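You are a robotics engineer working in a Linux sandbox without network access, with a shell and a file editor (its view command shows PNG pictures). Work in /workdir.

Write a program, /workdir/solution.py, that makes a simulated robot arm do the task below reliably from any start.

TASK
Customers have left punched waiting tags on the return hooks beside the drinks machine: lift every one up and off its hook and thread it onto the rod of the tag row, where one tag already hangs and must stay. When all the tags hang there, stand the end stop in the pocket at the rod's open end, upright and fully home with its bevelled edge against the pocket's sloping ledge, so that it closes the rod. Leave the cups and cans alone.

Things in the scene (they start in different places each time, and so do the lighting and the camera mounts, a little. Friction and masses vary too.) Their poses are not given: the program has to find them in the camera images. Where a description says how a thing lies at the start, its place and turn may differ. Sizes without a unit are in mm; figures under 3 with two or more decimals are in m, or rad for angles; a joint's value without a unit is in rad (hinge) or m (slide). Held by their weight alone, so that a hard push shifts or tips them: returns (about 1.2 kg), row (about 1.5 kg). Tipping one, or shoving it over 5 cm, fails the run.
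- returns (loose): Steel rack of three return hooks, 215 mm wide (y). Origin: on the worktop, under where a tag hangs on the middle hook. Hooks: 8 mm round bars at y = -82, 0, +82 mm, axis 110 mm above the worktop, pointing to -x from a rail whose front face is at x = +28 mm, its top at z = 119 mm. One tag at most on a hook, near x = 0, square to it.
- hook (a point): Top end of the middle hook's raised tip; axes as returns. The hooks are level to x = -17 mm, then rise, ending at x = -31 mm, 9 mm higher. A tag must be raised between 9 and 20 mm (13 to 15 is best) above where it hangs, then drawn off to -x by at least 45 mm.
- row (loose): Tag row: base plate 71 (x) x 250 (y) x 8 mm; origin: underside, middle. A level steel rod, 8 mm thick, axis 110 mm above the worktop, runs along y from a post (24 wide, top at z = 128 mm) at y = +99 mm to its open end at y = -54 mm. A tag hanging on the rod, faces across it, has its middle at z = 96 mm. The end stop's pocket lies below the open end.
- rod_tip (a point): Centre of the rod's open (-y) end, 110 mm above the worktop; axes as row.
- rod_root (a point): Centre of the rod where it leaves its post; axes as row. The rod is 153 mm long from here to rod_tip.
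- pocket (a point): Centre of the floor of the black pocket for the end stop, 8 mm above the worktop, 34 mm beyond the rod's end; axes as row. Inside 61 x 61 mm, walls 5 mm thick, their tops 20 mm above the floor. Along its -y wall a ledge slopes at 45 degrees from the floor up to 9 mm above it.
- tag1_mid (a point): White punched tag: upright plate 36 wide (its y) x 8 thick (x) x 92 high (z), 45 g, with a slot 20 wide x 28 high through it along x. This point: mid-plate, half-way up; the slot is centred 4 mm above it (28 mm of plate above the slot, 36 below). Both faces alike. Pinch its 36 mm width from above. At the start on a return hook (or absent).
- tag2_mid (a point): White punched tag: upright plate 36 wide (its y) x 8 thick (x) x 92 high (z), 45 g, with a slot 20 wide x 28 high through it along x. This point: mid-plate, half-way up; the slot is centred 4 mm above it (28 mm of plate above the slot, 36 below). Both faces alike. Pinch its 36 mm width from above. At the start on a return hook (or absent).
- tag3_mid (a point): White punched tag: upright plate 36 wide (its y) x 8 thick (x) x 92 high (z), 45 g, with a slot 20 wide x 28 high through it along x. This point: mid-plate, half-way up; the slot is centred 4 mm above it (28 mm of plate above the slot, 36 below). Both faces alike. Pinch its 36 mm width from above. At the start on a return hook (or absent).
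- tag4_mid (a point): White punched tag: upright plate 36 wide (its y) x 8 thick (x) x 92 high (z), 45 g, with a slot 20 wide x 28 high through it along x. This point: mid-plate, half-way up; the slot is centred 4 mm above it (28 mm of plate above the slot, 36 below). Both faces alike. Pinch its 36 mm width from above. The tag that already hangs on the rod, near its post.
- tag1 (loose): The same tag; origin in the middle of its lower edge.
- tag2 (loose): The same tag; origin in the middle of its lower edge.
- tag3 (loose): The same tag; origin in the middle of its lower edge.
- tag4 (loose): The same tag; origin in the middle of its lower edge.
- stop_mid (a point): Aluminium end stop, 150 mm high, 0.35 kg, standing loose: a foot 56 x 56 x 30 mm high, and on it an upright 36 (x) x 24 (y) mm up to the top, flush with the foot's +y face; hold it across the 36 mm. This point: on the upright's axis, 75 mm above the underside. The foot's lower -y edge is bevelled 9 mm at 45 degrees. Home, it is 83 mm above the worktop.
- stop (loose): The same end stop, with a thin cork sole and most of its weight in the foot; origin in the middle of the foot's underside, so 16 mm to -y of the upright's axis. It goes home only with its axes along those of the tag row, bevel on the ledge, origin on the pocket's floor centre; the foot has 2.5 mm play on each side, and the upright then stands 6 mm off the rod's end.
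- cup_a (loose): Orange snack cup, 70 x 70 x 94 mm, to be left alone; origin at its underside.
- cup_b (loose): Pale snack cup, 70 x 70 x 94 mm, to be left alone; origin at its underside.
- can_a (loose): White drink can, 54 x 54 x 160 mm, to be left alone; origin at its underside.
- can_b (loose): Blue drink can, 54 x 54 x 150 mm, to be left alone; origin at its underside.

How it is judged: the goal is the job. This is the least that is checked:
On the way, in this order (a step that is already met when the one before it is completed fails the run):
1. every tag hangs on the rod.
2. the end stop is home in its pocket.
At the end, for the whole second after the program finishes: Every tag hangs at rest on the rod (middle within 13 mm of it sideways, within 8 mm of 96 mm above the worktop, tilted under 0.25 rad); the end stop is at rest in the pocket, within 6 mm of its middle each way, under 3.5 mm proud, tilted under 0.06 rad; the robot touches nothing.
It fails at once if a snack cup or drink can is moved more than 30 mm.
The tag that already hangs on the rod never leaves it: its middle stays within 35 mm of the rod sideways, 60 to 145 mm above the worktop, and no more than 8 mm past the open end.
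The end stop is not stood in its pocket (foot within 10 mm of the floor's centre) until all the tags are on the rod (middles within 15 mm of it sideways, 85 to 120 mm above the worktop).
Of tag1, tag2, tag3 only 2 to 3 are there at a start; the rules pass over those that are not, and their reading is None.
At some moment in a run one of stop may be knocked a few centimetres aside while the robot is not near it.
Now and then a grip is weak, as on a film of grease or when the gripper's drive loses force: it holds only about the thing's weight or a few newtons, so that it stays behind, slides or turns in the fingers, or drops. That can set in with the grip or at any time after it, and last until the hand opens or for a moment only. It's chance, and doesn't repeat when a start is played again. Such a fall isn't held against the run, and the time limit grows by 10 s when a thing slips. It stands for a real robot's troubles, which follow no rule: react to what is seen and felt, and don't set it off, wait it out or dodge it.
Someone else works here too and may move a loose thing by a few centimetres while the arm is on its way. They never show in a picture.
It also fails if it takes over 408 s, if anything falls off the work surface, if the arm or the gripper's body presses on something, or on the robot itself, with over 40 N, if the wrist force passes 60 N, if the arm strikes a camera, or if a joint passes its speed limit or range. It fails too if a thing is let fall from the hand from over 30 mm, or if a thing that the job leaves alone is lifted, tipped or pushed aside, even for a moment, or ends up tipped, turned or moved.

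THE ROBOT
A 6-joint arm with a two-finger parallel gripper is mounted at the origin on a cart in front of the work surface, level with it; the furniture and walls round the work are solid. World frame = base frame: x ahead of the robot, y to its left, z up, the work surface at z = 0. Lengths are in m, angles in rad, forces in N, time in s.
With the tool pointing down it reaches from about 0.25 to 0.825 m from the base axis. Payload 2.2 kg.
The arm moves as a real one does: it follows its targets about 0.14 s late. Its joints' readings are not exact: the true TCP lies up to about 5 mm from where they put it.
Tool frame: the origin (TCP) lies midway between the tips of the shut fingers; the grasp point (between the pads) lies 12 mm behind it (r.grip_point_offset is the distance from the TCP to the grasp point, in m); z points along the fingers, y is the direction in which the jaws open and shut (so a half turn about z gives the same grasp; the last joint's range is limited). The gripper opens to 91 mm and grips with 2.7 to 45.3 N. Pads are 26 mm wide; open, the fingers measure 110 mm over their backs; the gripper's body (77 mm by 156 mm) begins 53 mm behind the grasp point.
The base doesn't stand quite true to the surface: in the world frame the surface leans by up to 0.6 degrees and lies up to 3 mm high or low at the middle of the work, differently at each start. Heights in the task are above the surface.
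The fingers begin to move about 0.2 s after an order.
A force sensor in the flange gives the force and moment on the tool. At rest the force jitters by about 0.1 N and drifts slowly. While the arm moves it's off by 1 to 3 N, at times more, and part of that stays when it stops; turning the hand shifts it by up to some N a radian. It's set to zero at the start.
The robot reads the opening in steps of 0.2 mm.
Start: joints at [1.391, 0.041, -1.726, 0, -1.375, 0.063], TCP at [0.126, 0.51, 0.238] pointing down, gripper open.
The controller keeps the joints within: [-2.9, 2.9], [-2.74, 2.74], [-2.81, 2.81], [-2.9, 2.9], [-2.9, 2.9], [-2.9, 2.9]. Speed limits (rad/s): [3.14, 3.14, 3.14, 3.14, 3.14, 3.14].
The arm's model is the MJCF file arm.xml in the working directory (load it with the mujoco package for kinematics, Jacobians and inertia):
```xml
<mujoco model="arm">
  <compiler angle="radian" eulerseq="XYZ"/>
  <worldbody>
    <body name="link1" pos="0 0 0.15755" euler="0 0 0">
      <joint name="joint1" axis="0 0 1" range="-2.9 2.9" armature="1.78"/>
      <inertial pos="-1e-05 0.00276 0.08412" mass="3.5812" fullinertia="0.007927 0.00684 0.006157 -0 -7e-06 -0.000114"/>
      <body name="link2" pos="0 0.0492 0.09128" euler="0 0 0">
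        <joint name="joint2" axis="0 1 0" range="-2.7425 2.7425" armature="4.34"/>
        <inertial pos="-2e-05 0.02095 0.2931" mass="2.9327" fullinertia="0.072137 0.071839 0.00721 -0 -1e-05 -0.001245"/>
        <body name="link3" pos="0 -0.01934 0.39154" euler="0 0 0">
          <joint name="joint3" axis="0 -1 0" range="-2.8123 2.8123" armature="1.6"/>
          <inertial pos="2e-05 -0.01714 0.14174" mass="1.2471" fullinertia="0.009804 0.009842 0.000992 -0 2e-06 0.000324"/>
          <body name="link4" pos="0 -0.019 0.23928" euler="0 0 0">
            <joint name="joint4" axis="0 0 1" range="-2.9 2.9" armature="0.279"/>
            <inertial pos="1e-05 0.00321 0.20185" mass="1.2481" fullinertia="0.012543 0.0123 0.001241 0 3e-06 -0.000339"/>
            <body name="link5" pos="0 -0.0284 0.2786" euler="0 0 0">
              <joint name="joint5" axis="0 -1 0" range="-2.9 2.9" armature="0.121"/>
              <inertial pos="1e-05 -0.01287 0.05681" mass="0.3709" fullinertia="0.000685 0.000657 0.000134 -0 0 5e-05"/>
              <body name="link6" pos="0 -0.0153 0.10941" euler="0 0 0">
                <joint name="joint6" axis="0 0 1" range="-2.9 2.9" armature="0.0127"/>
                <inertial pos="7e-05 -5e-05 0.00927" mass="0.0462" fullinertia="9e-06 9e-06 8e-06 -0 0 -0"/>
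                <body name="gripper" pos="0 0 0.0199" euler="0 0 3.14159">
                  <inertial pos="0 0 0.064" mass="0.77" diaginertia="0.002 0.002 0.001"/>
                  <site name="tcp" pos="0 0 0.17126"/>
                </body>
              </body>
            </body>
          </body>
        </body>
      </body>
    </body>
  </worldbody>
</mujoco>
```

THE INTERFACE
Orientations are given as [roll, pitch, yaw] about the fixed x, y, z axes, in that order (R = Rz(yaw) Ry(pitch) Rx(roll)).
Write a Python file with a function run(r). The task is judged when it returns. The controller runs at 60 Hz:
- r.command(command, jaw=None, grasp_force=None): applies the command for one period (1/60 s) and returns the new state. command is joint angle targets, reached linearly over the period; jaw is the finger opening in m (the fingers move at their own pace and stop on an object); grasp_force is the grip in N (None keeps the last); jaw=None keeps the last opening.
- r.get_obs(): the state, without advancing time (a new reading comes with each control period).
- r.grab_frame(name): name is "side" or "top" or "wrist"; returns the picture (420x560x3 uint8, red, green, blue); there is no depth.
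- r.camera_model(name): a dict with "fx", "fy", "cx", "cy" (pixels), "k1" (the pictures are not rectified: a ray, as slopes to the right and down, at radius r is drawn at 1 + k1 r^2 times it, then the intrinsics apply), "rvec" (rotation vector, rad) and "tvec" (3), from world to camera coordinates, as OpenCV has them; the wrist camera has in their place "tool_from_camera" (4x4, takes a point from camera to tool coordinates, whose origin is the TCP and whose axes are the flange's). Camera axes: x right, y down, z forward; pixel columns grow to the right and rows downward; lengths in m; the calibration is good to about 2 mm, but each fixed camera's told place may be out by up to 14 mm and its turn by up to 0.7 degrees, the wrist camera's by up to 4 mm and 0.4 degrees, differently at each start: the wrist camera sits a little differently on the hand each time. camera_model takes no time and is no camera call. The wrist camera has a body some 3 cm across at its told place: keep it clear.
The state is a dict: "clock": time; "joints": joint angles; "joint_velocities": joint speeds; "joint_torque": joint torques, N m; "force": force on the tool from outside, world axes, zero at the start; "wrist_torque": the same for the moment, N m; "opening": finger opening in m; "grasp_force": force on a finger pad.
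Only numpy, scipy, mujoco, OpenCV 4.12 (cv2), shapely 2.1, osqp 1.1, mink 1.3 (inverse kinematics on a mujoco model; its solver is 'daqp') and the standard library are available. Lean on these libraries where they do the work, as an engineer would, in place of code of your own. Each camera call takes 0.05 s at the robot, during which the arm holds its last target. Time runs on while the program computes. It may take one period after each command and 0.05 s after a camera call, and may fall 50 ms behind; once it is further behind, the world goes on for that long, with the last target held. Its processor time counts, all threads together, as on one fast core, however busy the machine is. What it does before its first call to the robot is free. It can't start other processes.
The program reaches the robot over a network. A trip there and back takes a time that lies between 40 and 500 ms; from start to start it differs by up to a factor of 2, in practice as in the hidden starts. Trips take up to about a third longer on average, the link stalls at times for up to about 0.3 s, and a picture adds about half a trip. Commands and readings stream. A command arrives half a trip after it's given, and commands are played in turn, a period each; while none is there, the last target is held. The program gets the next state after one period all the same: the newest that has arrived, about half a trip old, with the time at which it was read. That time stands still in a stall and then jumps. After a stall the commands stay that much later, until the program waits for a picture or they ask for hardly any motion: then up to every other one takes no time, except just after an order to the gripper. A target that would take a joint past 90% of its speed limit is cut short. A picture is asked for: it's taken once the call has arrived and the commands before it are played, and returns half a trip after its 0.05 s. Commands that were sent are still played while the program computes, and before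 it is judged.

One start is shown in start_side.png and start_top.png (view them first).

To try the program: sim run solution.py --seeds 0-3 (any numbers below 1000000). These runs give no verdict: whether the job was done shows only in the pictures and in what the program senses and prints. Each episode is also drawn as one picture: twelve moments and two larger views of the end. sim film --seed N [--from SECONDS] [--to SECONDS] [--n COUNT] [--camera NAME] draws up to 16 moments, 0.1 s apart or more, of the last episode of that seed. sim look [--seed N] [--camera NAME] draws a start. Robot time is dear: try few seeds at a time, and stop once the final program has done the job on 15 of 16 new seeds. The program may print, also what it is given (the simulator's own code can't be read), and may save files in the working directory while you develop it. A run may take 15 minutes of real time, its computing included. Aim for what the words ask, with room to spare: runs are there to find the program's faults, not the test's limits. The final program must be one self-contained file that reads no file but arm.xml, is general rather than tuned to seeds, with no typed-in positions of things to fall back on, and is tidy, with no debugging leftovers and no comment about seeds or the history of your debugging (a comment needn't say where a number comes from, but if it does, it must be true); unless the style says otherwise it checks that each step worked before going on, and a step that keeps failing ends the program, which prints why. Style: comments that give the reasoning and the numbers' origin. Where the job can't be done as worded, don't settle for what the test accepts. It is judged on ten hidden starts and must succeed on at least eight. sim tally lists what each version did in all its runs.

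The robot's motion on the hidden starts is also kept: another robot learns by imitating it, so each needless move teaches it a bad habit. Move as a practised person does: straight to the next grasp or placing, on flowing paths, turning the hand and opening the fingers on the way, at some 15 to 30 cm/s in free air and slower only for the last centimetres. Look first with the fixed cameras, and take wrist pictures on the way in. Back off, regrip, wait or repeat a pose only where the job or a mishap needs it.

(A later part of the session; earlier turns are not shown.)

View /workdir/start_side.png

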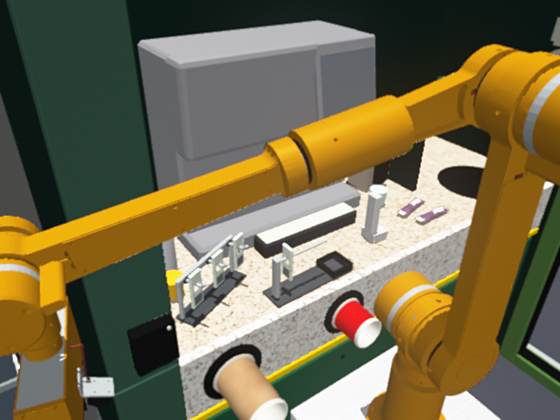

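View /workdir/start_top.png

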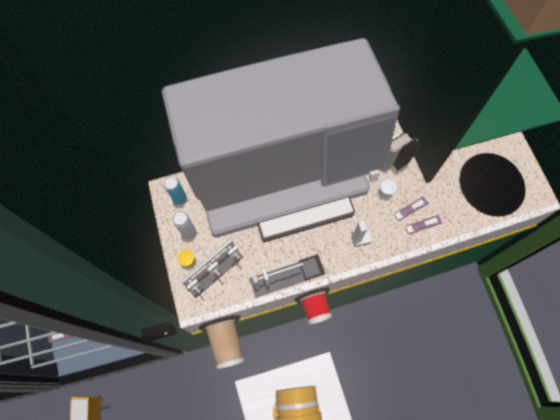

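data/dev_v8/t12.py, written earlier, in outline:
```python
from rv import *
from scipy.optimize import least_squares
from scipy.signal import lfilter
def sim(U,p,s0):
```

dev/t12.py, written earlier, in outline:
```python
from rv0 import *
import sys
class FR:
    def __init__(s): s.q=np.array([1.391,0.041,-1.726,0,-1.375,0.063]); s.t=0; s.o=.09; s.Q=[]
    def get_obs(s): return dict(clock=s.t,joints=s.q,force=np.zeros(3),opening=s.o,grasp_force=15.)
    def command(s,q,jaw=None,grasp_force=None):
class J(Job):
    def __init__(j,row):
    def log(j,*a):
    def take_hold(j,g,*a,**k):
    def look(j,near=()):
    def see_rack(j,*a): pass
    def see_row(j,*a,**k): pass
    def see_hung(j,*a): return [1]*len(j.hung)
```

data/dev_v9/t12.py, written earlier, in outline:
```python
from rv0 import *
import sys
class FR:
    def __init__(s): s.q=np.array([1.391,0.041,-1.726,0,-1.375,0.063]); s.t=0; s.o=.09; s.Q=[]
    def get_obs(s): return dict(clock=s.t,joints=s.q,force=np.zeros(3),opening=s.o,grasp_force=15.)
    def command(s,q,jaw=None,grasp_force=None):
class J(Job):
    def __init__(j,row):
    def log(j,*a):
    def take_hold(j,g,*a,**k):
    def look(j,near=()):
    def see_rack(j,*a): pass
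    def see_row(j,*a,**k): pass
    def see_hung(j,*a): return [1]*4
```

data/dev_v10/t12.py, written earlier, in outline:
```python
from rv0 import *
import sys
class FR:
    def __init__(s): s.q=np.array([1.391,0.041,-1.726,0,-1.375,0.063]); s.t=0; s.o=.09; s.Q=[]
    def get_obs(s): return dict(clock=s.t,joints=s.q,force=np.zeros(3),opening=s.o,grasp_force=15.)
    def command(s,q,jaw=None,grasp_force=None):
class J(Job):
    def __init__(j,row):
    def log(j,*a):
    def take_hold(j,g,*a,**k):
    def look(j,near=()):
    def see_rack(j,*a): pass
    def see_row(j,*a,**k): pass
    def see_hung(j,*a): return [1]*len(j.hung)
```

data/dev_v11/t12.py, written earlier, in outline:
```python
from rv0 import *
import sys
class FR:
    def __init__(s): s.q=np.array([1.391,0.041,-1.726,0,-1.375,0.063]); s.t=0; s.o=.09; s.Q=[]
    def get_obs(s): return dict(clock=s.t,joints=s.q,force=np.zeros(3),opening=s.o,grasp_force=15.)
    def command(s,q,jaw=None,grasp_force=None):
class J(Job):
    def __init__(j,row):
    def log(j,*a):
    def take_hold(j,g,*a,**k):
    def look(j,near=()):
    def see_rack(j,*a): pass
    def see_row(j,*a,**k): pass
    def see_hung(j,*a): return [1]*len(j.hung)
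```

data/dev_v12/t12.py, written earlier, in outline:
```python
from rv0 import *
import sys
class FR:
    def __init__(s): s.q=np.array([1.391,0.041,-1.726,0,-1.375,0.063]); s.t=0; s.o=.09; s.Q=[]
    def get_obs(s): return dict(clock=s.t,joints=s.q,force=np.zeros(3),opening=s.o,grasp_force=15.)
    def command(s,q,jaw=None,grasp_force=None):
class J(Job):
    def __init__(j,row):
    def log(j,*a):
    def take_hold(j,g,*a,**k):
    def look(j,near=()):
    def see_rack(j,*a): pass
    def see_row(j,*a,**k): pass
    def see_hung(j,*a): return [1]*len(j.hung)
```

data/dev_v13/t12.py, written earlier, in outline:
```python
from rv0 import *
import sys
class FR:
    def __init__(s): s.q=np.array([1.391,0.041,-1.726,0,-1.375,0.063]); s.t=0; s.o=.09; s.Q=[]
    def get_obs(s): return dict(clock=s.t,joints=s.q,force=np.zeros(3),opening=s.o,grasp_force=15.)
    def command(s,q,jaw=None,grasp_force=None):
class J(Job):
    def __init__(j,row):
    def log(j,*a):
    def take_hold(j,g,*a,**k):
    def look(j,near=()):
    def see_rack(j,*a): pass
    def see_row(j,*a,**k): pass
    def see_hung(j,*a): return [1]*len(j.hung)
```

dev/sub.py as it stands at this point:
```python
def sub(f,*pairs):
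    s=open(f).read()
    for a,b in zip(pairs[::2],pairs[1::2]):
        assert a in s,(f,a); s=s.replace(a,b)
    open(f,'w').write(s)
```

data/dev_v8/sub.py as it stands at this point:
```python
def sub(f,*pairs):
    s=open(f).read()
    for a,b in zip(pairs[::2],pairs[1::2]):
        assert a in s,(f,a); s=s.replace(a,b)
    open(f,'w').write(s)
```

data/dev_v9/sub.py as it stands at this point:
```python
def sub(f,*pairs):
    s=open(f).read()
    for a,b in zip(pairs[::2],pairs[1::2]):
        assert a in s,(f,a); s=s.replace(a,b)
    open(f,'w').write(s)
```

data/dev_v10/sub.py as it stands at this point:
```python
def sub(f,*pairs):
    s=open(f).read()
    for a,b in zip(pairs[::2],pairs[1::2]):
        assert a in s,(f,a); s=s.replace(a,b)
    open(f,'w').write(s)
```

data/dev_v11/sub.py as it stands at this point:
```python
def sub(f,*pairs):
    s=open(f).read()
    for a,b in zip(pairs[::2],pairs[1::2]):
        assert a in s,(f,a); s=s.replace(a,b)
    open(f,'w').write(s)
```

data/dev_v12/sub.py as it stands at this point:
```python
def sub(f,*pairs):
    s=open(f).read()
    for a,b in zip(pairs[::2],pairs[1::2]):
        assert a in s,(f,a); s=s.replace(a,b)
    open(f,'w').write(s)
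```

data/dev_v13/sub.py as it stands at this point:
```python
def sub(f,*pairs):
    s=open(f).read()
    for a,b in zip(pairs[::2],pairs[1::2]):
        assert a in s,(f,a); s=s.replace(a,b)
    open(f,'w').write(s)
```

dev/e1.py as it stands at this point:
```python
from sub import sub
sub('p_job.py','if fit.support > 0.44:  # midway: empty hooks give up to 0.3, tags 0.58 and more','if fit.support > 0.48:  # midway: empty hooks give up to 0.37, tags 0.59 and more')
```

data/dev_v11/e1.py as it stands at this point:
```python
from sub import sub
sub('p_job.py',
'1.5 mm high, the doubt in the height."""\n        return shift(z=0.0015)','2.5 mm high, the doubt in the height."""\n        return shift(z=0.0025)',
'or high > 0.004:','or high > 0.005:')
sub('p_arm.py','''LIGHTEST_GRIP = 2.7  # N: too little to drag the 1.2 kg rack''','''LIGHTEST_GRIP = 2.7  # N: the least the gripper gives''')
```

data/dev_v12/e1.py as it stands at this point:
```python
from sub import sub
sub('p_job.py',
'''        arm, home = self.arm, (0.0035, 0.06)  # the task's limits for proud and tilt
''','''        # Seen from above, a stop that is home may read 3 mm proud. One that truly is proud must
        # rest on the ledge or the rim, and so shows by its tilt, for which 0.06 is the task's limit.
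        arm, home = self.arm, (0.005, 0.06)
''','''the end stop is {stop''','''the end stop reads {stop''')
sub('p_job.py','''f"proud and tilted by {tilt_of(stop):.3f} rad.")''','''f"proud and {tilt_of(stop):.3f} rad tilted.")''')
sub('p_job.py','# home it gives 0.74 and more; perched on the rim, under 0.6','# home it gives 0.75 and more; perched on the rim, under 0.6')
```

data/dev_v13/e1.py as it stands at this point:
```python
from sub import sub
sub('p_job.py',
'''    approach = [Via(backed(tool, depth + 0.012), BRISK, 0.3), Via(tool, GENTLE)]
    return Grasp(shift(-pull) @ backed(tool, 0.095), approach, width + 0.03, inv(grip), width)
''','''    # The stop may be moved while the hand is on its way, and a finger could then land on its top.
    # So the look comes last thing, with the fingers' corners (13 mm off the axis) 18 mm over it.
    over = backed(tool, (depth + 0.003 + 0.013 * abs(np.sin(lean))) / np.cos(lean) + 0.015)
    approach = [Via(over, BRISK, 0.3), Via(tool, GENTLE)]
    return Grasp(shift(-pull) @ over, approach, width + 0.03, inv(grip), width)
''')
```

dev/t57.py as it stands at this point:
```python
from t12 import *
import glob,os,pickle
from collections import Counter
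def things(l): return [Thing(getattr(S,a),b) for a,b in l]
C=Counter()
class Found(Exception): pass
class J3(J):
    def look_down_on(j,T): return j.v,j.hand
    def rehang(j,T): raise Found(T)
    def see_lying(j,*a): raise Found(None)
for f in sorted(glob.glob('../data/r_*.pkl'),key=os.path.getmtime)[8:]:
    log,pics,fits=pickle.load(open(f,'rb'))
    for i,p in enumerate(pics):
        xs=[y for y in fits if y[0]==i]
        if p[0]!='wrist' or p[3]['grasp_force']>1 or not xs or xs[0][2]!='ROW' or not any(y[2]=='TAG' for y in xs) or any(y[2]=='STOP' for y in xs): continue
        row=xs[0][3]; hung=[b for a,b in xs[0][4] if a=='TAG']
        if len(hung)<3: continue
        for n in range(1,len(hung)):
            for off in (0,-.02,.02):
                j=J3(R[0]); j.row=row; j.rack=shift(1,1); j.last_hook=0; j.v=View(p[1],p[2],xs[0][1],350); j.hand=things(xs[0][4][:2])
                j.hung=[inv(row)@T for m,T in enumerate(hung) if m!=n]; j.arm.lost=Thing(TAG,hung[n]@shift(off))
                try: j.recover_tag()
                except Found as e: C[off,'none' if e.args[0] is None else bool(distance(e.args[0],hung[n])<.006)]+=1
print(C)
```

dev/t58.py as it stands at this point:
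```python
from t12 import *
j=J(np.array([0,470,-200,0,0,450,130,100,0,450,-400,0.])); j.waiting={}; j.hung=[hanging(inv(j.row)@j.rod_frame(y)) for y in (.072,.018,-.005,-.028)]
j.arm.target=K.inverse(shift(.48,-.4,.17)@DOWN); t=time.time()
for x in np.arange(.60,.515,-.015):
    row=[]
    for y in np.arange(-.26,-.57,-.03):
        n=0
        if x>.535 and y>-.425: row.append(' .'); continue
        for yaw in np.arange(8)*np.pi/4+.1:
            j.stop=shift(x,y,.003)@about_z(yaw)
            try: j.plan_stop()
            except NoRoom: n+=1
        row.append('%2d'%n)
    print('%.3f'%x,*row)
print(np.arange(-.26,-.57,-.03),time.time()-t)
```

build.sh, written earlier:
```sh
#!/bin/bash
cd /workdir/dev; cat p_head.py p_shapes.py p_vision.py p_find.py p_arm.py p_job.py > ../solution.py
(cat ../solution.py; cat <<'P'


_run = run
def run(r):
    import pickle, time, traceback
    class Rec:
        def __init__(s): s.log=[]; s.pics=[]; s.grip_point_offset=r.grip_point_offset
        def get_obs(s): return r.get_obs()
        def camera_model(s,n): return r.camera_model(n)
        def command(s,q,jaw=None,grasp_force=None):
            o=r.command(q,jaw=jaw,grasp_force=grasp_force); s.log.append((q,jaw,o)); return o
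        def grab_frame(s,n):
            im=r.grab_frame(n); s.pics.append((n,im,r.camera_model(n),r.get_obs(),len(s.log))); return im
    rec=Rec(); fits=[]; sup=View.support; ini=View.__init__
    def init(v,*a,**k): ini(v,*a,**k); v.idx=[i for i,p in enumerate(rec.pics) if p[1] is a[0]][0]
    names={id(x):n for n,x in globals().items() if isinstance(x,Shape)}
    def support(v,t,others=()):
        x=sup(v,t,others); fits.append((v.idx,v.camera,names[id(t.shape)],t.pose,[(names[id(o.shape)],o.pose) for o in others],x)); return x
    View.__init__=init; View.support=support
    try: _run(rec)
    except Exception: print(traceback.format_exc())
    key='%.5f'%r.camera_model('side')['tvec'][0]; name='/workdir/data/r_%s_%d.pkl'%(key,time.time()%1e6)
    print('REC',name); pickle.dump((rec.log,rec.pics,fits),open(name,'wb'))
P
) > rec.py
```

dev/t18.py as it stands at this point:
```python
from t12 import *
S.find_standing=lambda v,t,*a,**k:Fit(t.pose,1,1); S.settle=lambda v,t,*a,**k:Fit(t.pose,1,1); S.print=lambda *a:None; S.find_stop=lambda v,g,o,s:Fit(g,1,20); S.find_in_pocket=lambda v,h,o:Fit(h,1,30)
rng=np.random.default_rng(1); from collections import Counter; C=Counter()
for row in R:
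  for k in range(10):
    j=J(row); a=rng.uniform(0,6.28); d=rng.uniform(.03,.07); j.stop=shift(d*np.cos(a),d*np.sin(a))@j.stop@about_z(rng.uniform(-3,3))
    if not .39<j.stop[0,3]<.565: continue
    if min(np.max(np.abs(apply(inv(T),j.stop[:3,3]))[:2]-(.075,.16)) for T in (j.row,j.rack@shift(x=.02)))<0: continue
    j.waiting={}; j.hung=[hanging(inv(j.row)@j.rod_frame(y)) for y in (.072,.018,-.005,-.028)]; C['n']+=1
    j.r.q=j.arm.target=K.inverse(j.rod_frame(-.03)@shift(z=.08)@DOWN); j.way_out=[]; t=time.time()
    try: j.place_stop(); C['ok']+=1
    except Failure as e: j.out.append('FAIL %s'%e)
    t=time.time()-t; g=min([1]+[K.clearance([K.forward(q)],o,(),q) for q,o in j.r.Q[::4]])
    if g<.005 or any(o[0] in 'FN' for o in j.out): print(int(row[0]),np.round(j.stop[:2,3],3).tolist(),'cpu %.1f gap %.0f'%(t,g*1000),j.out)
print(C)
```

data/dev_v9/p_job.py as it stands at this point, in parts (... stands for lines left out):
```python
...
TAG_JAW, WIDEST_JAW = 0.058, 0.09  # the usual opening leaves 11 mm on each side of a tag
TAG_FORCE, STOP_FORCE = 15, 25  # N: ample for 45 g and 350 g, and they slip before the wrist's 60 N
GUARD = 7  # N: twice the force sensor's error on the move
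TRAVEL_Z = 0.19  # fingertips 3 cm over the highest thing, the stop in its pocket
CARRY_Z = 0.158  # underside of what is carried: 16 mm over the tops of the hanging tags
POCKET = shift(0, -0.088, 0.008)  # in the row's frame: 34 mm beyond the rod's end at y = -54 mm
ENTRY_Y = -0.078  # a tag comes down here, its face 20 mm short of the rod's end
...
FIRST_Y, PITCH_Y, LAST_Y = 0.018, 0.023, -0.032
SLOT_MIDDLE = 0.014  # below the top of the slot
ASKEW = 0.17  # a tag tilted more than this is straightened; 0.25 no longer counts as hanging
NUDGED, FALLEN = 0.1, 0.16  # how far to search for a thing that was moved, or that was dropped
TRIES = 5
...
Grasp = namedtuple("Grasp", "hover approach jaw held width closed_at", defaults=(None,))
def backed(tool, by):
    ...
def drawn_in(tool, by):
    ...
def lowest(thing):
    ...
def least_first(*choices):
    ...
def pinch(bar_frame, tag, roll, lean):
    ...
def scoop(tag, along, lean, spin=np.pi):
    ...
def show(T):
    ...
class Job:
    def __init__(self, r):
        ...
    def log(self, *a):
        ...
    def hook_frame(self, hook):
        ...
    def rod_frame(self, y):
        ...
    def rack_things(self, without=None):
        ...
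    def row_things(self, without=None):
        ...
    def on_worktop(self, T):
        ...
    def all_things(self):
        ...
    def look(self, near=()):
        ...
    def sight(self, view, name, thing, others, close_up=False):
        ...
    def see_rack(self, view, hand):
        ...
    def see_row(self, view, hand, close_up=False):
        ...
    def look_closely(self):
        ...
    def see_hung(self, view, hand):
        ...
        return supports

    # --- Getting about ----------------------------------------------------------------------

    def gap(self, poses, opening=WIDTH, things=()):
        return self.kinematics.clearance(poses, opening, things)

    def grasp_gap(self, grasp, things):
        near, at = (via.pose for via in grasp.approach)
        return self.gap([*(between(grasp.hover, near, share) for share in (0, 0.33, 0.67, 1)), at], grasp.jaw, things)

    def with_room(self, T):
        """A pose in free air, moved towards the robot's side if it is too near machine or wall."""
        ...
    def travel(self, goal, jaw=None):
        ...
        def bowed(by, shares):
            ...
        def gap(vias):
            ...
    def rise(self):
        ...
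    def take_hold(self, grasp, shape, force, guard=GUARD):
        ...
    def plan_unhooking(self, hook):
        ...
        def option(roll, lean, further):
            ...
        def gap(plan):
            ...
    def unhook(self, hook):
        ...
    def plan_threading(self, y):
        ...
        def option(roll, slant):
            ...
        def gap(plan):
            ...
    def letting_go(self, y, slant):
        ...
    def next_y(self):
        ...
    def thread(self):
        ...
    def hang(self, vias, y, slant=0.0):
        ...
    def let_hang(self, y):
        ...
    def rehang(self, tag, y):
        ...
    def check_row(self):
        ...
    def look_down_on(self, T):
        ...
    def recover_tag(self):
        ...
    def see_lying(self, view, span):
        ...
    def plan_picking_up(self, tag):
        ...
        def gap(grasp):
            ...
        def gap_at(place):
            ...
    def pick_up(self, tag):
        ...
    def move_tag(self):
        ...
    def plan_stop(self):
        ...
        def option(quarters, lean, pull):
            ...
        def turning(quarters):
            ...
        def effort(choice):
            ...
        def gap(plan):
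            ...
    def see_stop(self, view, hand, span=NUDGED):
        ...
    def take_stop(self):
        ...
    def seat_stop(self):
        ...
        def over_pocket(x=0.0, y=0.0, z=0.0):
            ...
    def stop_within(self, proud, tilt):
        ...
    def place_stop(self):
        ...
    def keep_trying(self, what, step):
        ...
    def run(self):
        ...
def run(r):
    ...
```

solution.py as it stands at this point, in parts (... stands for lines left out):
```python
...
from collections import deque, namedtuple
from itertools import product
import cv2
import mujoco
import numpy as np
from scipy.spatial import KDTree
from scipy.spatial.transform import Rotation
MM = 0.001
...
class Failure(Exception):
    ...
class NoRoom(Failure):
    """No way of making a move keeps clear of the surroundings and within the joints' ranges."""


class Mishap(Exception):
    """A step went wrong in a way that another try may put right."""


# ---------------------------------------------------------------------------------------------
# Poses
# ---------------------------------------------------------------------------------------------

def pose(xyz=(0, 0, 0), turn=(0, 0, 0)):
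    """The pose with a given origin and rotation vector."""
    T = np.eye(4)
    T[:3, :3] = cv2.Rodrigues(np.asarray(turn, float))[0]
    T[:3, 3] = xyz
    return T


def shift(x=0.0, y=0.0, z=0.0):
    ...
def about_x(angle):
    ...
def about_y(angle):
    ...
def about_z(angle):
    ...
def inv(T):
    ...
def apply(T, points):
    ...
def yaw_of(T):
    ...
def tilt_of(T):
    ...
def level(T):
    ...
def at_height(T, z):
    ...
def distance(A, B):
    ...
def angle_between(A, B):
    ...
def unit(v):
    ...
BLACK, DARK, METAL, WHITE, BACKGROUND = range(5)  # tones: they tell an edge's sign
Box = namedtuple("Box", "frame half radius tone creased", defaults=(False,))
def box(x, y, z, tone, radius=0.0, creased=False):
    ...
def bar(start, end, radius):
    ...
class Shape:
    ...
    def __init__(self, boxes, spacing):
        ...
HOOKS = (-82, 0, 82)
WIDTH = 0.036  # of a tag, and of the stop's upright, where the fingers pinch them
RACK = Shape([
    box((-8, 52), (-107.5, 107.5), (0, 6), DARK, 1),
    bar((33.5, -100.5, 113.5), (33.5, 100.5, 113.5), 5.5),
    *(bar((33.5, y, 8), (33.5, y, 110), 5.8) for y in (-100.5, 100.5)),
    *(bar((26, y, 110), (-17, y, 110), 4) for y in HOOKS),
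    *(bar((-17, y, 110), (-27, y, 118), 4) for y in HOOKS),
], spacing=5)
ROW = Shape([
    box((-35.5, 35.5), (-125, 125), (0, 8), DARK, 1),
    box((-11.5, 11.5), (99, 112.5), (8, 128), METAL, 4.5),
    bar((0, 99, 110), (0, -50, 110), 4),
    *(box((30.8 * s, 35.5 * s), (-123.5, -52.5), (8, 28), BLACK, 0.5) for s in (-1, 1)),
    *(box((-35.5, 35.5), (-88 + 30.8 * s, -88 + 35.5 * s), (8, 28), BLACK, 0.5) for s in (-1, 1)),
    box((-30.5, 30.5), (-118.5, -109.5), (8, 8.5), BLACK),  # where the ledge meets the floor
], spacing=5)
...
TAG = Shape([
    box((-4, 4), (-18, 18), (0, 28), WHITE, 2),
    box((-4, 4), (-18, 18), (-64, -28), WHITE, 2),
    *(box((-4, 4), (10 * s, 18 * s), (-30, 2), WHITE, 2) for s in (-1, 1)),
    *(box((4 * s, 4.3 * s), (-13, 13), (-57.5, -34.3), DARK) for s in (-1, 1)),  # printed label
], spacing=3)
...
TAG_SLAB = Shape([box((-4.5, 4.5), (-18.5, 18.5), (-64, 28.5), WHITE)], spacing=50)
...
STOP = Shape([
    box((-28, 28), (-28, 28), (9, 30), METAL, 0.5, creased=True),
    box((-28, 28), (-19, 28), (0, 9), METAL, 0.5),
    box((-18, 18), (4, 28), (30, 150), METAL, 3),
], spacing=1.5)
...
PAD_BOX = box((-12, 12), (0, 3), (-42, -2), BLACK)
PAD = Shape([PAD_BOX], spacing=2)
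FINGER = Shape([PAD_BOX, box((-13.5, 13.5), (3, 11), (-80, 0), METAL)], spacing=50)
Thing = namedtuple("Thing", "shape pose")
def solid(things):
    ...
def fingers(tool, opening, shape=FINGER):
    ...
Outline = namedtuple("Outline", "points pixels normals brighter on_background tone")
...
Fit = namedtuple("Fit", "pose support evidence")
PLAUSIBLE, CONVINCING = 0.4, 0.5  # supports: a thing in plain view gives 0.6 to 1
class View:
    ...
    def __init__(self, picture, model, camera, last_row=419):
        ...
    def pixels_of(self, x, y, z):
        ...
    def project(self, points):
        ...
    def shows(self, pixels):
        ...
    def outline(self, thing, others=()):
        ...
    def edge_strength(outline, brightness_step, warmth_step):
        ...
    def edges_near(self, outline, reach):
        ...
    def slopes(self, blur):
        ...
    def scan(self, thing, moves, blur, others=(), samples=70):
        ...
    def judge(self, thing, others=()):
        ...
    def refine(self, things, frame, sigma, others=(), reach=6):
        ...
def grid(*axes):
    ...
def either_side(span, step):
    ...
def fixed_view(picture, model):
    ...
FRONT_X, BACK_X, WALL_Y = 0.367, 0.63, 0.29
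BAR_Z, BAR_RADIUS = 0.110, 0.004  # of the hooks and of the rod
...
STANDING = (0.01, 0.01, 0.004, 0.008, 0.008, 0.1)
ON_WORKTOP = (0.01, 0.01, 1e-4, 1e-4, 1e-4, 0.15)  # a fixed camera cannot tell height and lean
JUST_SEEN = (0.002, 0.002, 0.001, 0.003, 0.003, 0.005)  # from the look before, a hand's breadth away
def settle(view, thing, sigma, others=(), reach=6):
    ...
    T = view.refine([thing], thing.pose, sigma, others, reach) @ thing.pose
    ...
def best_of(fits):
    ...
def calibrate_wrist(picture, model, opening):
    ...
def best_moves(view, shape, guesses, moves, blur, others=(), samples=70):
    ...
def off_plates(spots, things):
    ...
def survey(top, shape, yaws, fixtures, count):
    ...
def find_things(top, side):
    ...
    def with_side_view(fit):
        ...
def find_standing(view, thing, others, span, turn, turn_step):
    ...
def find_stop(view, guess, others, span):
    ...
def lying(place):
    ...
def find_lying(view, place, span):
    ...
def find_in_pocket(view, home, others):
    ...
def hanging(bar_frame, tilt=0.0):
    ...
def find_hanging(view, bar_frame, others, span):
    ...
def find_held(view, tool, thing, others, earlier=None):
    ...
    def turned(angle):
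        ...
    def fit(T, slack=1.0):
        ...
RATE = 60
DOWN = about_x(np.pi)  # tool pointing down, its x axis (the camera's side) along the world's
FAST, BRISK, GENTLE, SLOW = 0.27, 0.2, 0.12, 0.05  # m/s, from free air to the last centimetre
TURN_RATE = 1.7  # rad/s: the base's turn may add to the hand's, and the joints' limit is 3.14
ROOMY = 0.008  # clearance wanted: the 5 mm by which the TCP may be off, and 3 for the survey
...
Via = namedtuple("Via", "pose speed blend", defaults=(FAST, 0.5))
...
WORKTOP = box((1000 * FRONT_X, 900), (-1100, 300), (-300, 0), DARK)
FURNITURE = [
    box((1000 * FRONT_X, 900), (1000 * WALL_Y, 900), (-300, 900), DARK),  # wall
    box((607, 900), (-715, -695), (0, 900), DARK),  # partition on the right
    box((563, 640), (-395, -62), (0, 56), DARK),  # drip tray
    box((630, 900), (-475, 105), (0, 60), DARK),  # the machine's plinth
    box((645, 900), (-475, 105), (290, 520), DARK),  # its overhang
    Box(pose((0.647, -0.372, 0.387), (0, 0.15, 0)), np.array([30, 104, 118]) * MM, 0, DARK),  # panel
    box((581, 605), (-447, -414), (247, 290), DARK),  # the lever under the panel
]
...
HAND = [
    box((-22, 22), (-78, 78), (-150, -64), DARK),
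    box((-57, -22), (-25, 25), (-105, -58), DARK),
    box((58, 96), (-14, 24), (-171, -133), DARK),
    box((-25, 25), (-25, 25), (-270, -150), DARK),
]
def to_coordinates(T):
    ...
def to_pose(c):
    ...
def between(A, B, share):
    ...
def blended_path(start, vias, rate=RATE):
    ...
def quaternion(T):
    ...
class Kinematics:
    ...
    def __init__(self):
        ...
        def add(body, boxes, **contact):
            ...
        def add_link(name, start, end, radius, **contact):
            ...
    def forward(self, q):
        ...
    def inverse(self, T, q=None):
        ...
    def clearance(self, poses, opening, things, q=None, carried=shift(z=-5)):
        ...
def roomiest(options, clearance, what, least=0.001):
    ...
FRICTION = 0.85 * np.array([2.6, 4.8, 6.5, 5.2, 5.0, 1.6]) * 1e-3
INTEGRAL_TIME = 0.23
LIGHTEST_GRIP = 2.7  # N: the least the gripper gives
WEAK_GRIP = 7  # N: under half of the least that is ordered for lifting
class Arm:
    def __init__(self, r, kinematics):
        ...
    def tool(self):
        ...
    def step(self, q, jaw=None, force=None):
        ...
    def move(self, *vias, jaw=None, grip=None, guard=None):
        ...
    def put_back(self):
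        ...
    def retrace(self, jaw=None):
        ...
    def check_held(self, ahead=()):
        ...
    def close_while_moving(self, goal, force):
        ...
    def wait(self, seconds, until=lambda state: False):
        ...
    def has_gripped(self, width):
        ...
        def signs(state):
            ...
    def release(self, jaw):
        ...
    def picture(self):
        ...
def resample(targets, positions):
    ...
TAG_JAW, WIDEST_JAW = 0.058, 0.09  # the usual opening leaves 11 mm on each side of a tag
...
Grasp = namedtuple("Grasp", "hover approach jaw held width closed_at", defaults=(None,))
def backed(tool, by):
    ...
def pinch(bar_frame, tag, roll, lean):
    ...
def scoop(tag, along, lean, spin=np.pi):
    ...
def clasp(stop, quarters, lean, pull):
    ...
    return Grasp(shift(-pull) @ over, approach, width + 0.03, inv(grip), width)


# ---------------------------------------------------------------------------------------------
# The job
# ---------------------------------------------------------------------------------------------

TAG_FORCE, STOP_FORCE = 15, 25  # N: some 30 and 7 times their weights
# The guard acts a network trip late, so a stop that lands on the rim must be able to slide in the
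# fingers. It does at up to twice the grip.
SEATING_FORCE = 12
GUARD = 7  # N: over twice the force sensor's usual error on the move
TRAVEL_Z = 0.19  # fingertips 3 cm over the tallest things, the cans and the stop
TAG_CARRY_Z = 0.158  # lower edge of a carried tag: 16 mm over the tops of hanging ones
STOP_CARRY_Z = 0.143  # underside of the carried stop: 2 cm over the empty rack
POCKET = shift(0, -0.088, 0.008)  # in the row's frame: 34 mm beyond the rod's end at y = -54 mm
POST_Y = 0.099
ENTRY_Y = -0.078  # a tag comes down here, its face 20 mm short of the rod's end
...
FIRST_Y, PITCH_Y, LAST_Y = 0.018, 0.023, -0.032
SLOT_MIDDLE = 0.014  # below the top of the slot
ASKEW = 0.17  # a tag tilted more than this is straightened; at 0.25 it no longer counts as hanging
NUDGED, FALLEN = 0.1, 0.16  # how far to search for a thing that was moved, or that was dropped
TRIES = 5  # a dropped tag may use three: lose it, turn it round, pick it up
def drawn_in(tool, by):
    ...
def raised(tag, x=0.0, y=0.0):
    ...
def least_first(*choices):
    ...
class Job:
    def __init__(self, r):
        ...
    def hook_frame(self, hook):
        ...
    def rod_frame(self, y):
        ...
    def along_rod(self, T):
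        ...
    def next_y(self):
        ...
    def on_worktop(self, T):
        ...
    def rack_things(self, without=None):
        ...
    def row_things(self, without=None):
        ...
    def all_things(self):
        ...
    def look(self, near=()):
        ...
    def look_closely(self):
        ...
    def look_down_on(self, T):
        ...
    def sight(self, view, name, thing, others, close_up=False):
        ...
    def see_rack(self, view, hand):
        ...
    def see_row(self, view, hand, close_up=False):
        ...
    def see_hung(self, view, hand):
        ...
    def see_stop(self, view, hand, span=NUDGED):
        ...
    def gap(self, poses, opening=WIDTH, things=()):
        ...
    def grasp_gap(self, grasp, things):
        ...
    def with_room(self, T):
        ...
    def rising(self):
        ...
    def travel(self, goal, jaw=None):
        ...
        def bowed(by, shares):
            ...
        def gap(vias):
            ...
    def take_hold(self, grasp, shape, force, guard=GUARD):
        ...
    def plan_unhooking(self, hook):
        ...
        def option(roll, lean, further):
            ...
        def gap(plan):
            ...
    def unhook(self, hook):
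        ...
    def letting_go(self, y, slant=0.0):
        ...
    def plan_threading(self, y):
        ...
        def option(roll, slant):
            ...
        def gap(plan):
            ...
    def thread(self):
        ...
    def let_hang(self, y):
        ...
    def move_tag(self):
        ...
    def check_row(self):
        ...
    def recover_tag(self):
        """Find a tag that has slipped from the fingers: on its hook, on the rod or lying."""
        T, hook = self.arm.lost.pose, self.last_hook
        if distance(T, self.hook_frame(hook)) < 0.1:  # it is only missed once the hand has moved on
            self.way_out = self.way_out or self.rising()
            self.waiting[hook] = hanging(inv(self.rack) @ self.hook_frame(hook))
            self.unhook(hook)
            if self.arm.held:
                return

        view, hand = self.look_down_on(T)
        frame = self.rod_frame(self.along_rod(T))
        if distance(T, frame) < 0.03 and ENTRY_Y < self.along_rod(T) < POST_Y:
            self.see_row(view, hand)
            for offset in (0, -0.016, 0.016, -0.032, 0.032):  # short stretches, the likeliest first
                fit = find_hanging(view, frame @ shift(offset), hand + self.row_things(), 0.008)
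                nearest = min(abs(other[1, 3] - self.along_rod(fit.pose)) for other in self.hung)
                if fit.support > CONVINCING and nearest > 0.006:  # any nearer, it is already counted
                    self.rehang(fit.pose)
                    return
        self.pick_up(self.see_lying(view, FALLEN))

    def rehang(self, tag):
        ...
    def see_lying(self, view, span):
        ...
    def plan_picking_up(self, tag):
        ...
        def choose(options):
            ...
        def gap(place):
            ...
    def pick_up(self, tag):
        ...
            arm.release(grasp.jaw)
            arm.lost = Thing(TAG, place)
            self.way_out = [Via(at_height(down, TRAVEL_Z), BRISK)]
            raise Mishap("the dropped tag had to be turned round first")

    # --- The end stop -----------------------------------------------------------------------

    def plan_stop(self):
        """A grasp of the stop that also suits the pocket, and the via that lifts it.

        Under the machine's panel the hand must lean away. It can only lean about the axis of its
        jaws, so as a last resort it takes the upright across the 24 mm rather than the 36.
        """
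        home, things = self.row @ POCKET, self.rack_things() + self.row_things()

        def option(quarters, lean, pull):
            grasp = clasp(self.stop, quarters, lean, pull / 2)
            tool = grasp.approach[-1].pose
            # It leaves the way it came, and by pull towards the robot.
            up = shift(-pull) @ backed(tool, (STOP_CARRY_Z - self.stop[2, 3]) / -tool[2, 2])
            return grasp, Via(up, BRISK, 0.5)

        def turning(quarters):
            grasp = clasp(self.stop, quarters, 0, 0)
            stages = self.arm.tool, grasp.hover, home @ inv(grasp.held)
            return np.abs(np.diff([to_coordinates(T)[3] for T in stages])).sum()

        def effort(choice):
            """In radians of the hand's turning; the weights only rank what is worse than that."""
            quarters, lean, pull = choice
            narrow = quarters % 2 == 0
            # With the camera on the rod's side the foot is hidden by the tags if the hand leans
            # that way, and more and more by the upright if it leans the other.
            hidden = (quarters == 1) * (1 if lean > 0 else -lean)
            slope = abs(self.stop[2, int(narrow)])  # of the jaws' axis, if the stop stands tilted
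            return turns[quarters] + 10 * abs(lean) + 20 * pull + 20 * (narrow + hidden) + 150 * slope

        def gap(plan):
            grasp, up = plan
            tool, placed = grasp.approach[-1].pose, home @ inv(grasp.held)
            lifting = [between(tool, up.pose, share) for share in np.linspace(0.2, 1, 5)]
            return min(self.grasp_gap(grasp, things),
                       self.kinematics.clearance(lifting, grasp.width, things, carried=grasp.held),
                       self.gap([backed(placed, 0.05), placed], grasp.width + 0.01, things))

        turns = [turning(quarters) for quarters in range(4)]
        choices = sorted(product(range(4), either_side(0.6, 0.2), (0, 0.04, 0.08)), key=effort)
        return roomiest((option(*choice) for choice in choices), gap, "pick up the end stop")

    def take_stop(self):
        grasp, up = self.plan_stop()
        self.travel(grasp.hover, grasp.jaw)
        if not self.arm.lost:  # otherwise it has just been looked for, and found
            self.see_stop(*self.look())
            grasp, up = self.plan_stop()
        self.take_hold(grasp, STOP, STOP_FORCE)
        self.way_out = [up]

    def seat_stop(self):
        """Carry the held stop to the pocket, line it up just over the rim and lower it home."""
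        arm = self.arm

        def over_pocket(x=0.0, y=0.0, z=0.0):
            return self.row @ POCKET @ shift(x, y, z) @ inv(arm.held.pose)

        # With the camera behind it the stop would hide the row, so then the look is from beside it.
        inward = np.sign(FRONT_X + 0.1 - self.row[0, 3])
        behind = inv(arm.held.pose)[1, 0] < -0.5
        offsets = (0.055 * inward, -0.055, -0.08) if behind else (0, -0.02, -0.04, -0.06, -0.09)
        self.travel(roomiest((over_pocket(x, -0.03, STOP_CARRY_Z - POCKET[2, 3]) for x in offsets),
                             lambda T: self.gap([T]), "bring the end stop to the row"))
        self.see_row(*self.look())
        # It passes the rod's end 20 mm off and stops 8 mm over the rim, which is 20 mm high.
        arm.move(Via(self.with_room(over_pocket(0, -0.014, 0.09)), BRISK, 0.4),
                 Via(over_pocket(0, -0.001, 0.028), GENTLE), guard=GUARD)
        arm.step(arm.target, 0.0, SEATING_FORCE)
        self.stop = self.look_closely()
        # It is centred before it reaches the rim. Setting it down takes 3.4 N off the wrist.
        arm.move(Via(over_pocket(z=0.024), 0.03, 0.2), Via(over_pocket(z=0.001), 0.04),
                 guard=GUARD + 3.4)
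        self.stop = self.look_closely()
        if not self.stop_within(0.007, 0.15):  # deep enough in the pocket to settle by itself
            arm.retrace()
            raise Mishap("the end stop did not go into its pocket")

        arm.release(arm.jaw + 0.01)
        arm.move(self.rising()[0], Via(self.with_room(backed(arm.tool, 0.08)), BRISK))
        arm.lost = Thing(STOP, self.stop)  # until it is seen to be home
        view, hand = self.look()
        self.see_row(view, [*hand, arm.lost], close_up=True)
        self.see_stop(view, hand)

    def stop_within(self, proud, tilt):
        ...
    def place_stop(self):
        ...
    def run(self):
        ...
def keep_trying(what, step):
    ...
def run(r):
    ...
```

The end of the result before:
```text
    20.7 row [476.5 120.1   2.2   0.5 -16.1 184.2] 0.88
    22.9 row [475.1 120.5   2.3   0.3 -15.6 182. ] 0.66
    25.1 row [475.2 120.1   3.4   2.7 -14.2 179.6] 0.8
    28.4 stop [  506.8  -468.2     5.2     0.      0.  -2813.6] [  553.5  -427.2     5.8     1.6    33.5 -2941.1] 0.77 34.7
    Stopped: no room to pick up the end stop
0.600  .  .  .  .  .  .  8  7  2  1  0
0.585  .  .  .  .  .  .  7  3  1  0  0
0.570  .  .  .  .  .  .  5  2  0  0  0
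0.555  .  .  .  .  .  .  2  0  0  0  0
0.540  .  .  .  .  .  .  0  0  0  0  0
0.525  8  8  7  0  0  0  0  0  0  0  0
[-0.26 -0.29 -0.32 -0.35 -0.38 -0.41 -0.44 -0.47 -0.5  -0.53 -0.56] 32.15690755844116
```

```bash
cd /workdir/dev && cat > t59.py <<'E'
from t12 import *
j=J(np.array([0,470,-200,0,0,475,120,180,0,450,-400,0.])); j.waiting={}; j.hung=[hanging(inv(j.row)@j.rod_frame(y)) for y in (.072,.018,-.005)]
j.stop=pose((.5535,-.4272,.0058),(.0016,.0335,-2.941)); home=j.row@POCKET; th=j.rack_things()+j.row_things()
def who():
    d=K.data; c=d.contact; k=c.dist.argmin() if d.ncon else None
    return '' if k is None else '%d/%d'%tuple(c.geom[k])
for q in range(4):
  for l in either_side(1.,.2):
    g=clasp(j.stop,q,l,.04); tool=g.approach[-1].pose; up=shift(-.08)@backed(tool,(STOP_CARRY_Z-j.stop[2,3])/-tool[2,2]); pl=home@inv(g.held); r=[]
    for T,o,c in ((tool,g.jaw,0),(g.approach[0].pose,g.jaw,0),(g.hover,g.jaw,0),*((between(tool,up,s),g.width,1) for s in (.02,.2,.4,.7,1)),(pl,g.width+.01,0),(backed(pl,.05),g.width+.01,0)):
        v=K.clearance([T],o,th,**(dict(carried=g.held) if c else {})); r.append('%5.0f %-6s'%(v*1000,who() if -1<v<.008 else ''))
    if float(r[0].split()[0])>-5: print(q,'%4.1f'%l,*r)
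m=K.model; print([(i,m.body(m.geom_bodyid[i]).name) for i in range(24)])
E
python t59.py
```

```text
0  0.2     8          -11 6/13       8           -0 2/18       4 6/13       8            8            8            8            8       
0  0.4     8            8            8           -0 2/18       8            8            8            8            8           -7 4/14  
0  0.6     8            8            8           -0 2/18       8            8            8            8          -35 11/4     -41 11/4  
0  0.8     8            8            8            0 2/18       8            8            8            8          -39 11/4     -52 4/15  
0  1.0     8            8            8            0 2/18       8            8            8            8          -33 11/4     -36 4/15  
1 -1.0     8            8            8           -5 2/18       3 2/19       8          -11 18/28      8            8            8       
1 -0.8     8          -10 5/12       8           -3 2/18       3 2/19       8            1 18/23      8            8            8       
1 -0.6     8          -19 5/12       8           -2 2/18      -3 5/12       8            8            8            8            8       
1 -0.4    -2 6/12     -26 5/12       6 6/12      -2 2/18     -10 5/12       4 6/12       8            8            8            8       
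1  0.6     8            6 11/1       8            1 2/18       8            8            8        -1000           -9 11/0     -37 11/0  
1  0.8     8        -1000        -1000            2 2/18      -7 11/1   -1000        -1000        -1000          -34 11/0     -65 11/0  
2 -1.0     8            8            8            0 2/18       8            8            8            8        -1000        -1000       
2 -0.8     8            8            8            0 2/18       8            8            8            8        -1000        -1000       
2 -0.6     8            8            8           -0 2/18       8            8            8            8        -1000        -1000       
3 -0.8     8        -1000        -1000            2 2/18      -7 11/1   -1000        -1000        -1000          -34 11/0     -65 11/0  
3 -0.6    -0 6/14       6 11/1       8            1 2/18       8            8            8        -1000           -9 13/54    -37 11/0  
3  0.4    -2 6/12     -26 5/12       6 6/12      -2 2/18     -10 5/12       4 6/12       8            8            8            8       
3  0.6     8          -19 5/12       8           -2 2/18      -3 5/12       8            8            8            8            8       
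3  0.8     8          -10 5/12       8           -3 2/18       3 2/19       8            1 18/23      8            8            8       
3  1.0     5 14/22      8            8           -5 2/18       3 2/19       8          -11 18/28      8           -4 14/22      8       
[(0, 'world'), (1, 'world'), (2, 'world'), (3, 'world'), (4, 'world'), (5, 'world'), (6, 'world'), (7, 'world'), (8, 'link1'), (9, 'link2'), (10, 'link4'), (11, 'link5'), (12, ''), (13, ''), (14, ''), (15, ''), (16, 'left'), (17, 'right'), (18, 'carried'), (19, 'carried'), (20, 'carried'), (21, ''), (22, ''), (23, '')]
```

```bash
cd /workdir/dev && cp -r /workdir/dev /workdir/data/dev_v14 && grep -n "def plan_stop" -A52 p_job.py | tail -22; cat > e1.py <<'E'
from sub import sub
sub('p_job.py',
'''            for offset in (0, -0.016, 0.016, -0.032, 0.032):  # short stretches, the likeliest first
                fit = find_hanging(view, frame @ shift(offset), hand + self.row_things(), 0.008)
                self.log("on rod?", show(inv(self.rod_frame(0)) @ fit.pose), fit.support)  # DEV
                nearest = min(abs(other[1, 3] - self.along_rod(fit.pose)) for other in self.hung)
                if fit.support > CONVINCING and nearest > 0.006:  # any nearer, it is already counted
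                    self.rehang(fit.pose)
                    return
''','''            # In short stretches, so that the tags already counted (any within 6 mm) do not mask it.
            fits = (find_hanging(view, frame @ shift(offset), hand + self.row_things(), 0.008)
                    for offset in either_side(0.032, 0.016))
            fits = [fit for fit in fits if fit.support > CONVINCING
                    and min(abs(other[1, 3] - self.along_rod(fit.pose)) for other in self.hung) > 0.006]
            if fits:
                self.rehang(best_of(fits).pose)
                return
''',
'''        """A grasp of the stop that also suits the pocket, and the via that lifts it.

        Under the machine's panel the hand must lean away. It can only lean about the axis of its
        jaws, so as a last resort it takes the upright across the 24 mm rather than the 36.
        """
''','''        """A grasp of the stop that also suits the pocket, and the via that lifts it.

        Under the machine's panel the hand must lean away. It can only lean about the axis of its
        jaws, so it may have to take the upright across the 24 mm rather than the 36. If no grasp
        suits both places there is no via, and the grasp only serves to draw the stop out.
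        """
''',
'''        turns = [turning(quarters) for quarters in range(4)]
        choices = sorted(product(range(4), either_side(0.6, 0.2), (0, 0.04, 0.08)), key=effort)
        return roomiest((option(*choice) for choice in choices), gap, "pick up the end stop")
''','''        def drawing_gap(grasp):
            way = [via.pose for via in drawing_out(grasp)]
            return min(self.grasp_gap(grasp, things), self.gap([backed(way[-1], 0.05)], grasp.jaw),
                       self.kinematics.clearance(way, grasp.width, things, carried=grasp.held))

        turns = [turning(quarters) for quarters in range(4)]
        choices = sorted(product(range(4), either_side(0.6, 0.2), (0, 0.04, 0.08)), key=effort)
        try:
            return roomiest((option(*choice) for choice in choices), gap, "pick up the end stop")
        except NoRoom:
            choices = sorted(product(range(4), either_side(1, 0.2), [0.04]), key=effort)
            grasps = (option(*choice)[0] for choice in choices)
            return roomiest(grasps, drawing_gap, "reach the end stop"), None
''',
'''        self.way_out = [up]
''','''        if up is None:
            arm = self.arm
            arm.move(*drawing_out(grasp), guard=GUARD + STOP_WEIGHT)
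            self.stop = arm.tool @ grasp.held
            arm.release(grasp.jaw)
            self.way_out = self.rising()
            raise Mishap("the end stop had to be drawn away from the machine first")
        self.way_out = [up]
''',
'''        # It is centred before it reaches the rim. Setting it down takes 3.4 N off the wrist.
''','''        # It is centred before it reaches the rim. Setting it down takes its weight off the wrist.
''','guard=GUARD + 3.4)','guard=GUARD + STOP_WEIGHT)',
'''TAG_FORCE, STOP_FORCE = 15, 25''','''STOP_WEIGHT = 3.4  # N
TAG_FORCE, STOP_FORCE = 15, 25''',
'''

# ---------------------------------------------------------------------------------------------
# The job
''','''

def drawing_out(grasp):
    """The vias that move the gripped stop 80 mm towards the robot, just off the worktop."""
    tool = grasp.approach[-1].pose
    return [Via(shift(-0.012, 0, 0.006) @ tool, SLOW, 0.2), Via(shift(-0.074, 0, 0.006) @ tool, GENTLE, 0.2),
            Via(shift(-0.08, 0, 0.001) @ tool, SLOW)]


# ---------------------------------------------------------------------------------------------
# The job
''',
'''    return [Via(shift(-0.012, 0, 0.006) @ tool, SLOW, 0.2), Via(shift(-0.074, 0, 0.006) @ tool, GENTLE, 0.2),
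            Via(shift(-0.08, 0, 0.001) @ tool, SLOW)]
''','''    return [Via(shift(x, 0, z) @ tool, speed, 0.2)
            for x, z, speed in ((-0.012, 0.006, SLOW), (-0.074, 0.006, GENTLE), (-0.08, 0.001, SLOW))]
''')
E
python e1.py; cd ..; dev/build.sh; awk 'length>104' solution.py; cd dev; python t57.py; python t58.py; cat > t60.py <<'E'
from t12 import *
from collections import Counter
S.settle=lambda v,t,*a,**k:Fit(t.pose,1,1); S.find_in_pocket=lambda v,h,o:Fit(h,1,30); C=Counter(); S.print=lambda *a:C.update([a[0][-30:]])
rng=np.random.default_rng(3)
for k in range(300):
    row=R[k%48]; j=J(row); true=shift(rng.uniform(.515,.59),rng.uniform(-.5,-.33),.003)@about_z(rng.uniform(-3.14,3.14))
    c=apply(true,grid([-.028,0,.028],[-.028,0,.028],[0]))
    if ((c[:,0]>.563)&(c[:,1]>-.395)).any() or min(np.max(np.abs(apply(inv(T),true[:3,3]))[:2]-(.075,.16)) for T in (j.row,j.rack@shift(x=.02)))<0: continue
    j.stop=shift(-.05,0)@true; L=[true]
    def fs(v,g,o,s): return Fit(L.pop() if L else g,1,20)
    S.find_stop=fs; j.waiting={}; j.hung=[hanging(inv(j.row)@j.rod_frame(y)) for y in (.072,.018,-.005,-.028)]; C['n']+=1
    j.r.q=j.arm.target=K.inverse(j.rod_frame(-.03)@shift(z=.08)@DOWN); j.way_out=[]
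    try: keep_trying('x',j.place_stop); C['ok']+=1
    except Failure as e: j.out.append('FAIL %s'%e)
    g=min([1]+[K.clearance([K.forward(q)],o,(),q) for q,o in j.r.Q[::3]])
    if g<.001 or any(o[0] in 'F' for o in j.out): print(int(row[0]),np.round(true[:2,3],3).tolist(),'%.1f gap %.0f'%(yaw_of(true),g*1000),j.out)
print(C)
E
python t60.py
```

```text
622-            grasp, up = plan
623-            tool, placed = grasp.approach[-1].pose, home @ inv(grasp.held)
624-            lifting = [between(tool, up.pose, share) for share in np.linspace(0.2, 1, 5)]
625-            return min(self.grasp_gap(grasp, things),
626-                       self.kinematics.clearance(lifting, grasp.width, things, carried=grasp.held),
627-                       self.gap([backed(placed, 0.05), placed], grasp.width + 0.01, things))
628-
629-        turns = [turning(quarters) for quarters in range(4)]
630-        choices = sorted(product(range(4), either_side(0.6, 0.2), (0, 0.04, 0.08)), key=effort)
631-        return roomiest((option(*choice) for choice in choices), gap, "pick up the end stop")
632-
633-    def take_stop(self):
634-        grasp, up = self.plan_stop()
635-        self.travel(grasp.hover, grasp.jaw)
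636-        if not self.arm.lost:  # otherwise it has just been looked for, and found
637-            self.see_stop(*self.look())
638-            grasp, up = self.plan_stop()
639-        self.take_hold(grasp, STOP, STOP_FORCE)
640-        self.way_out = [up]
641-
642-    def seat_stop(self):
643-        """Carry the held stop to the pocket, line it up just over the rim and lower it home."""
Counter({(0.02, True): 70, (0, True): 65, (-0.02, True): 63, (-0.02, False): 8, (0, False): 6, (0.02, False): 1})
0.600  .  .  .  .  .  .  0  0  0  0  0
0.585  .  .  .  .  .  .  0  0  0  0  0
0.570  .  .  .  .  .  .  0  0  0  0  0
0.555  .  .  .  .  .  .  0  0  0  0  0
0.540  .  .  .  .  .  .  0  0  0  0  0
0.525  8  8  7  0  0  0  0  0  0  0  0
[-0.26 -0.29 -0.32 -0.35 -0.38 -0.41 -0.44 -0.47 -0.5  -0.53 -0.56] 35.658058166503906
109 [0.573, -0.495] 1.3 gap 8 ['stop lean 0.40', 'NARROW', 'FAIL no room to bring the end stop to the row']
124 [0.582, -0.432] -1.4 gap -7 ['stop lean 0.60']
137 [0.584, -0.468] -2.2 gap 1 ['stop lean 0.40', 'NARROW']
146 [0.54, -0.477] -2.3 gap -0 ['stop lean 0.40']
144 [0.533, -0.39] -2.8 gap -0 ['stop lean 0.40']
119 [0.588, -0.437] 0.2 gap -4 ['stop lean 0.60', 'NARROW']
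110 [0.579, -0.444] -0.2 gap 4 ['stop lean 0.60', 'NARROW', 'FAIL no room to bring the end stop to the row']
131 [0.584, -0.424] 1.5 gap 8 ['FAIL no room to reach the end stop']
Counter({'n': 173, 'ok': 170, 'wn away from the machine first': 18})
```

```bash
cd /workdir/dev && sed -e "s/^    if g<.001 or.*/    G=[K.clearance([K.forward(q)],o,(),q) for q,o in j.r.Q]; k=int(np.argmin(G+[1]))\n    if g<.0005: q,o=j.r.Q[k]; K.clearance([K.forward(q)],o,(),q); c=K.data.contact; print(np.round(true[:2,3],3),'gap %.1f t %.1f of %.1f'%(g*1000,k\/60,len(G)\/60),c.geom[c.dist.argmin()],o,to_coordinates(K.forward(q)),j.out)/" t60.py > t61.py; python t61.py; sed -e "s/except Found as e: .*/except Found as e:\n                    if e.args[0] is not None and distance(e.args[0],hung[n])>.006: print(f[10:17],n,off,np.round([(inv(row)@T)[1,3]*1000 for T in hung]),round((inv(row)@e.args[0])[1,3]*1000),round(tilt_of(e.args[0]),2))/" t57.py > t62.py; python t62.py
```

```text
[ 0.58 -0.43] gap -7.4 t 4.0 of 11.7 [ 6 13] 0.066 [ 0.57 -0.43  0.17 -3.01  0.07 -0.6 ] ['stop lean 0.60']
[ 0.54 -0.48] gap -0.0 t 2.9 of 10.0 [ 6 12] 0.066 [ 0.54 -0.48  0.16 -0.69 -0.26 -0.31] ['stop lean 0.40']
[ 0.53 -0.39] gap -0.3 t 3.5 of 11.2 [ 5 12] 0.066 [ 0.54 -0.4   0.14  1.93 -0.38 -0.15] ['stop lean 0.40']
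[ 0.59 -0.44] gap -3.7 t 3.9 of 10.2 [ 6 13] 0.054 [ 0.57 -0.43  0.17 -2.98  0.09 -0.6 ] ['stop lean 0.60', 'NARROW']
Counter({'n': 173, 'ok': 170, 'wn away from the machine first': 18})
0.24609 2 0 [ 73.  19.  -5. -28.] -42 0.01
0.21319 2 0 [ 70.  19.  -4. -28.] -43 0.04
0.21319 2 -0.02 [ 70.  19.  -4. -28.] -43 0.01
0.21319 2 -0.02 [ 70.  19.  -5. -29.] -43 0.03
0.23278 2 -0.02 [ 76.  17.  -5. -28.] -41 0.0
0.23868 2 0 [ 75.  16.  -6. -29.] -43 0.04
0.23868 2 -0.02 [ 75.  16.  -6. -29.] -43 0.04
0.21781 1 0.02 [ 69.  20.  -4. -28.] 78 0.01
0.21781 2 0 [ 69.  20.  -4. -28.] -43 0.01
0.21781 2 -0.02 [ 69.  20.  -4. -28.] -43 0.01
0.23868 2 0 [ 75.  16.  -6. -29.] -43 0.04
0.23868 2 -0.02 [ 75.  16.  -6. -29.] -43 0.04
0.22801 1 -0.02 [ 75.  16.  -6. -27.] -42 0.04
0.22801 2 0 [ 75.  16.  -6. -27.] -42 0.04
0.22801 2 -0.02 [ 75.  16.  -6. -27.] -42 0.04
Counter()
```

```bash
cd /workdir/dev && grep -n "def grasp_gap" -A6 p_job.py; cat > e1.py <<'E'
from sub import sub
sub('p_job.py','self.rehang(best_of(fits).pose)','self.rehang(max(fits, key=lambda fit: fit.support).pose)')
E
python e1.py; cd ..; dev/build.sh; cd dev; python t57.py; python t62.py
```

```text
308:    def grasp_gap(self, grasp, things):
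309-        near, at = (via.pose for via in grasp.approach)
310-        descent = [between(grasp.hover, near, share) for share in np.linspace(0, 1, 4)]
311-        return self.gap([*descent, at], grasp.jaw, things)
312-
313-    def with_room(self, T):
314-        """A pose in free air, drawn in if it is too near the machine or the wall."""
Counter({(0, True): 68, (0.02, True): 67, (-0.02, True): 66, (-0.02, False): 5, (0.02, False): 4, (0, False): 3})
0.21319 1 -0.02 [ 70.  19.  -4. -28.] -18 0.01
0.22301 1 0.02 [70. 19. -4.] 77 0.02
0.23868 2 0 [ 75.  16.  -6. -29.] -43 0.04
0.23868 2 -0.02 [ 75.  16.  -6. -29.] -43 0.04
0.21781 1 0.02 [ 69.  20.  -4. -28.] 78 0.01
0.20748 1 0.02 [69. 19. -5.] 77 0.02
0.22301 1 0.02 [69. 18. -5.] 77 0.07
0.23868 2 0 [ 75.  16.  -6. -29.] -43 0.04
0.23868 2 -0.02 [ 75.  16.  -6. -29.] -43 0.04
0.22801 1 -0.02 [ 75.  16.  -6. -27.] -42 0.04
0.22801 2 0 [ 75.  16.  -6. -27.] -42 0.04
0.22801 2 -0.02 [ 75.  16.  -6. -27.] -42 0.04
Counter()
```

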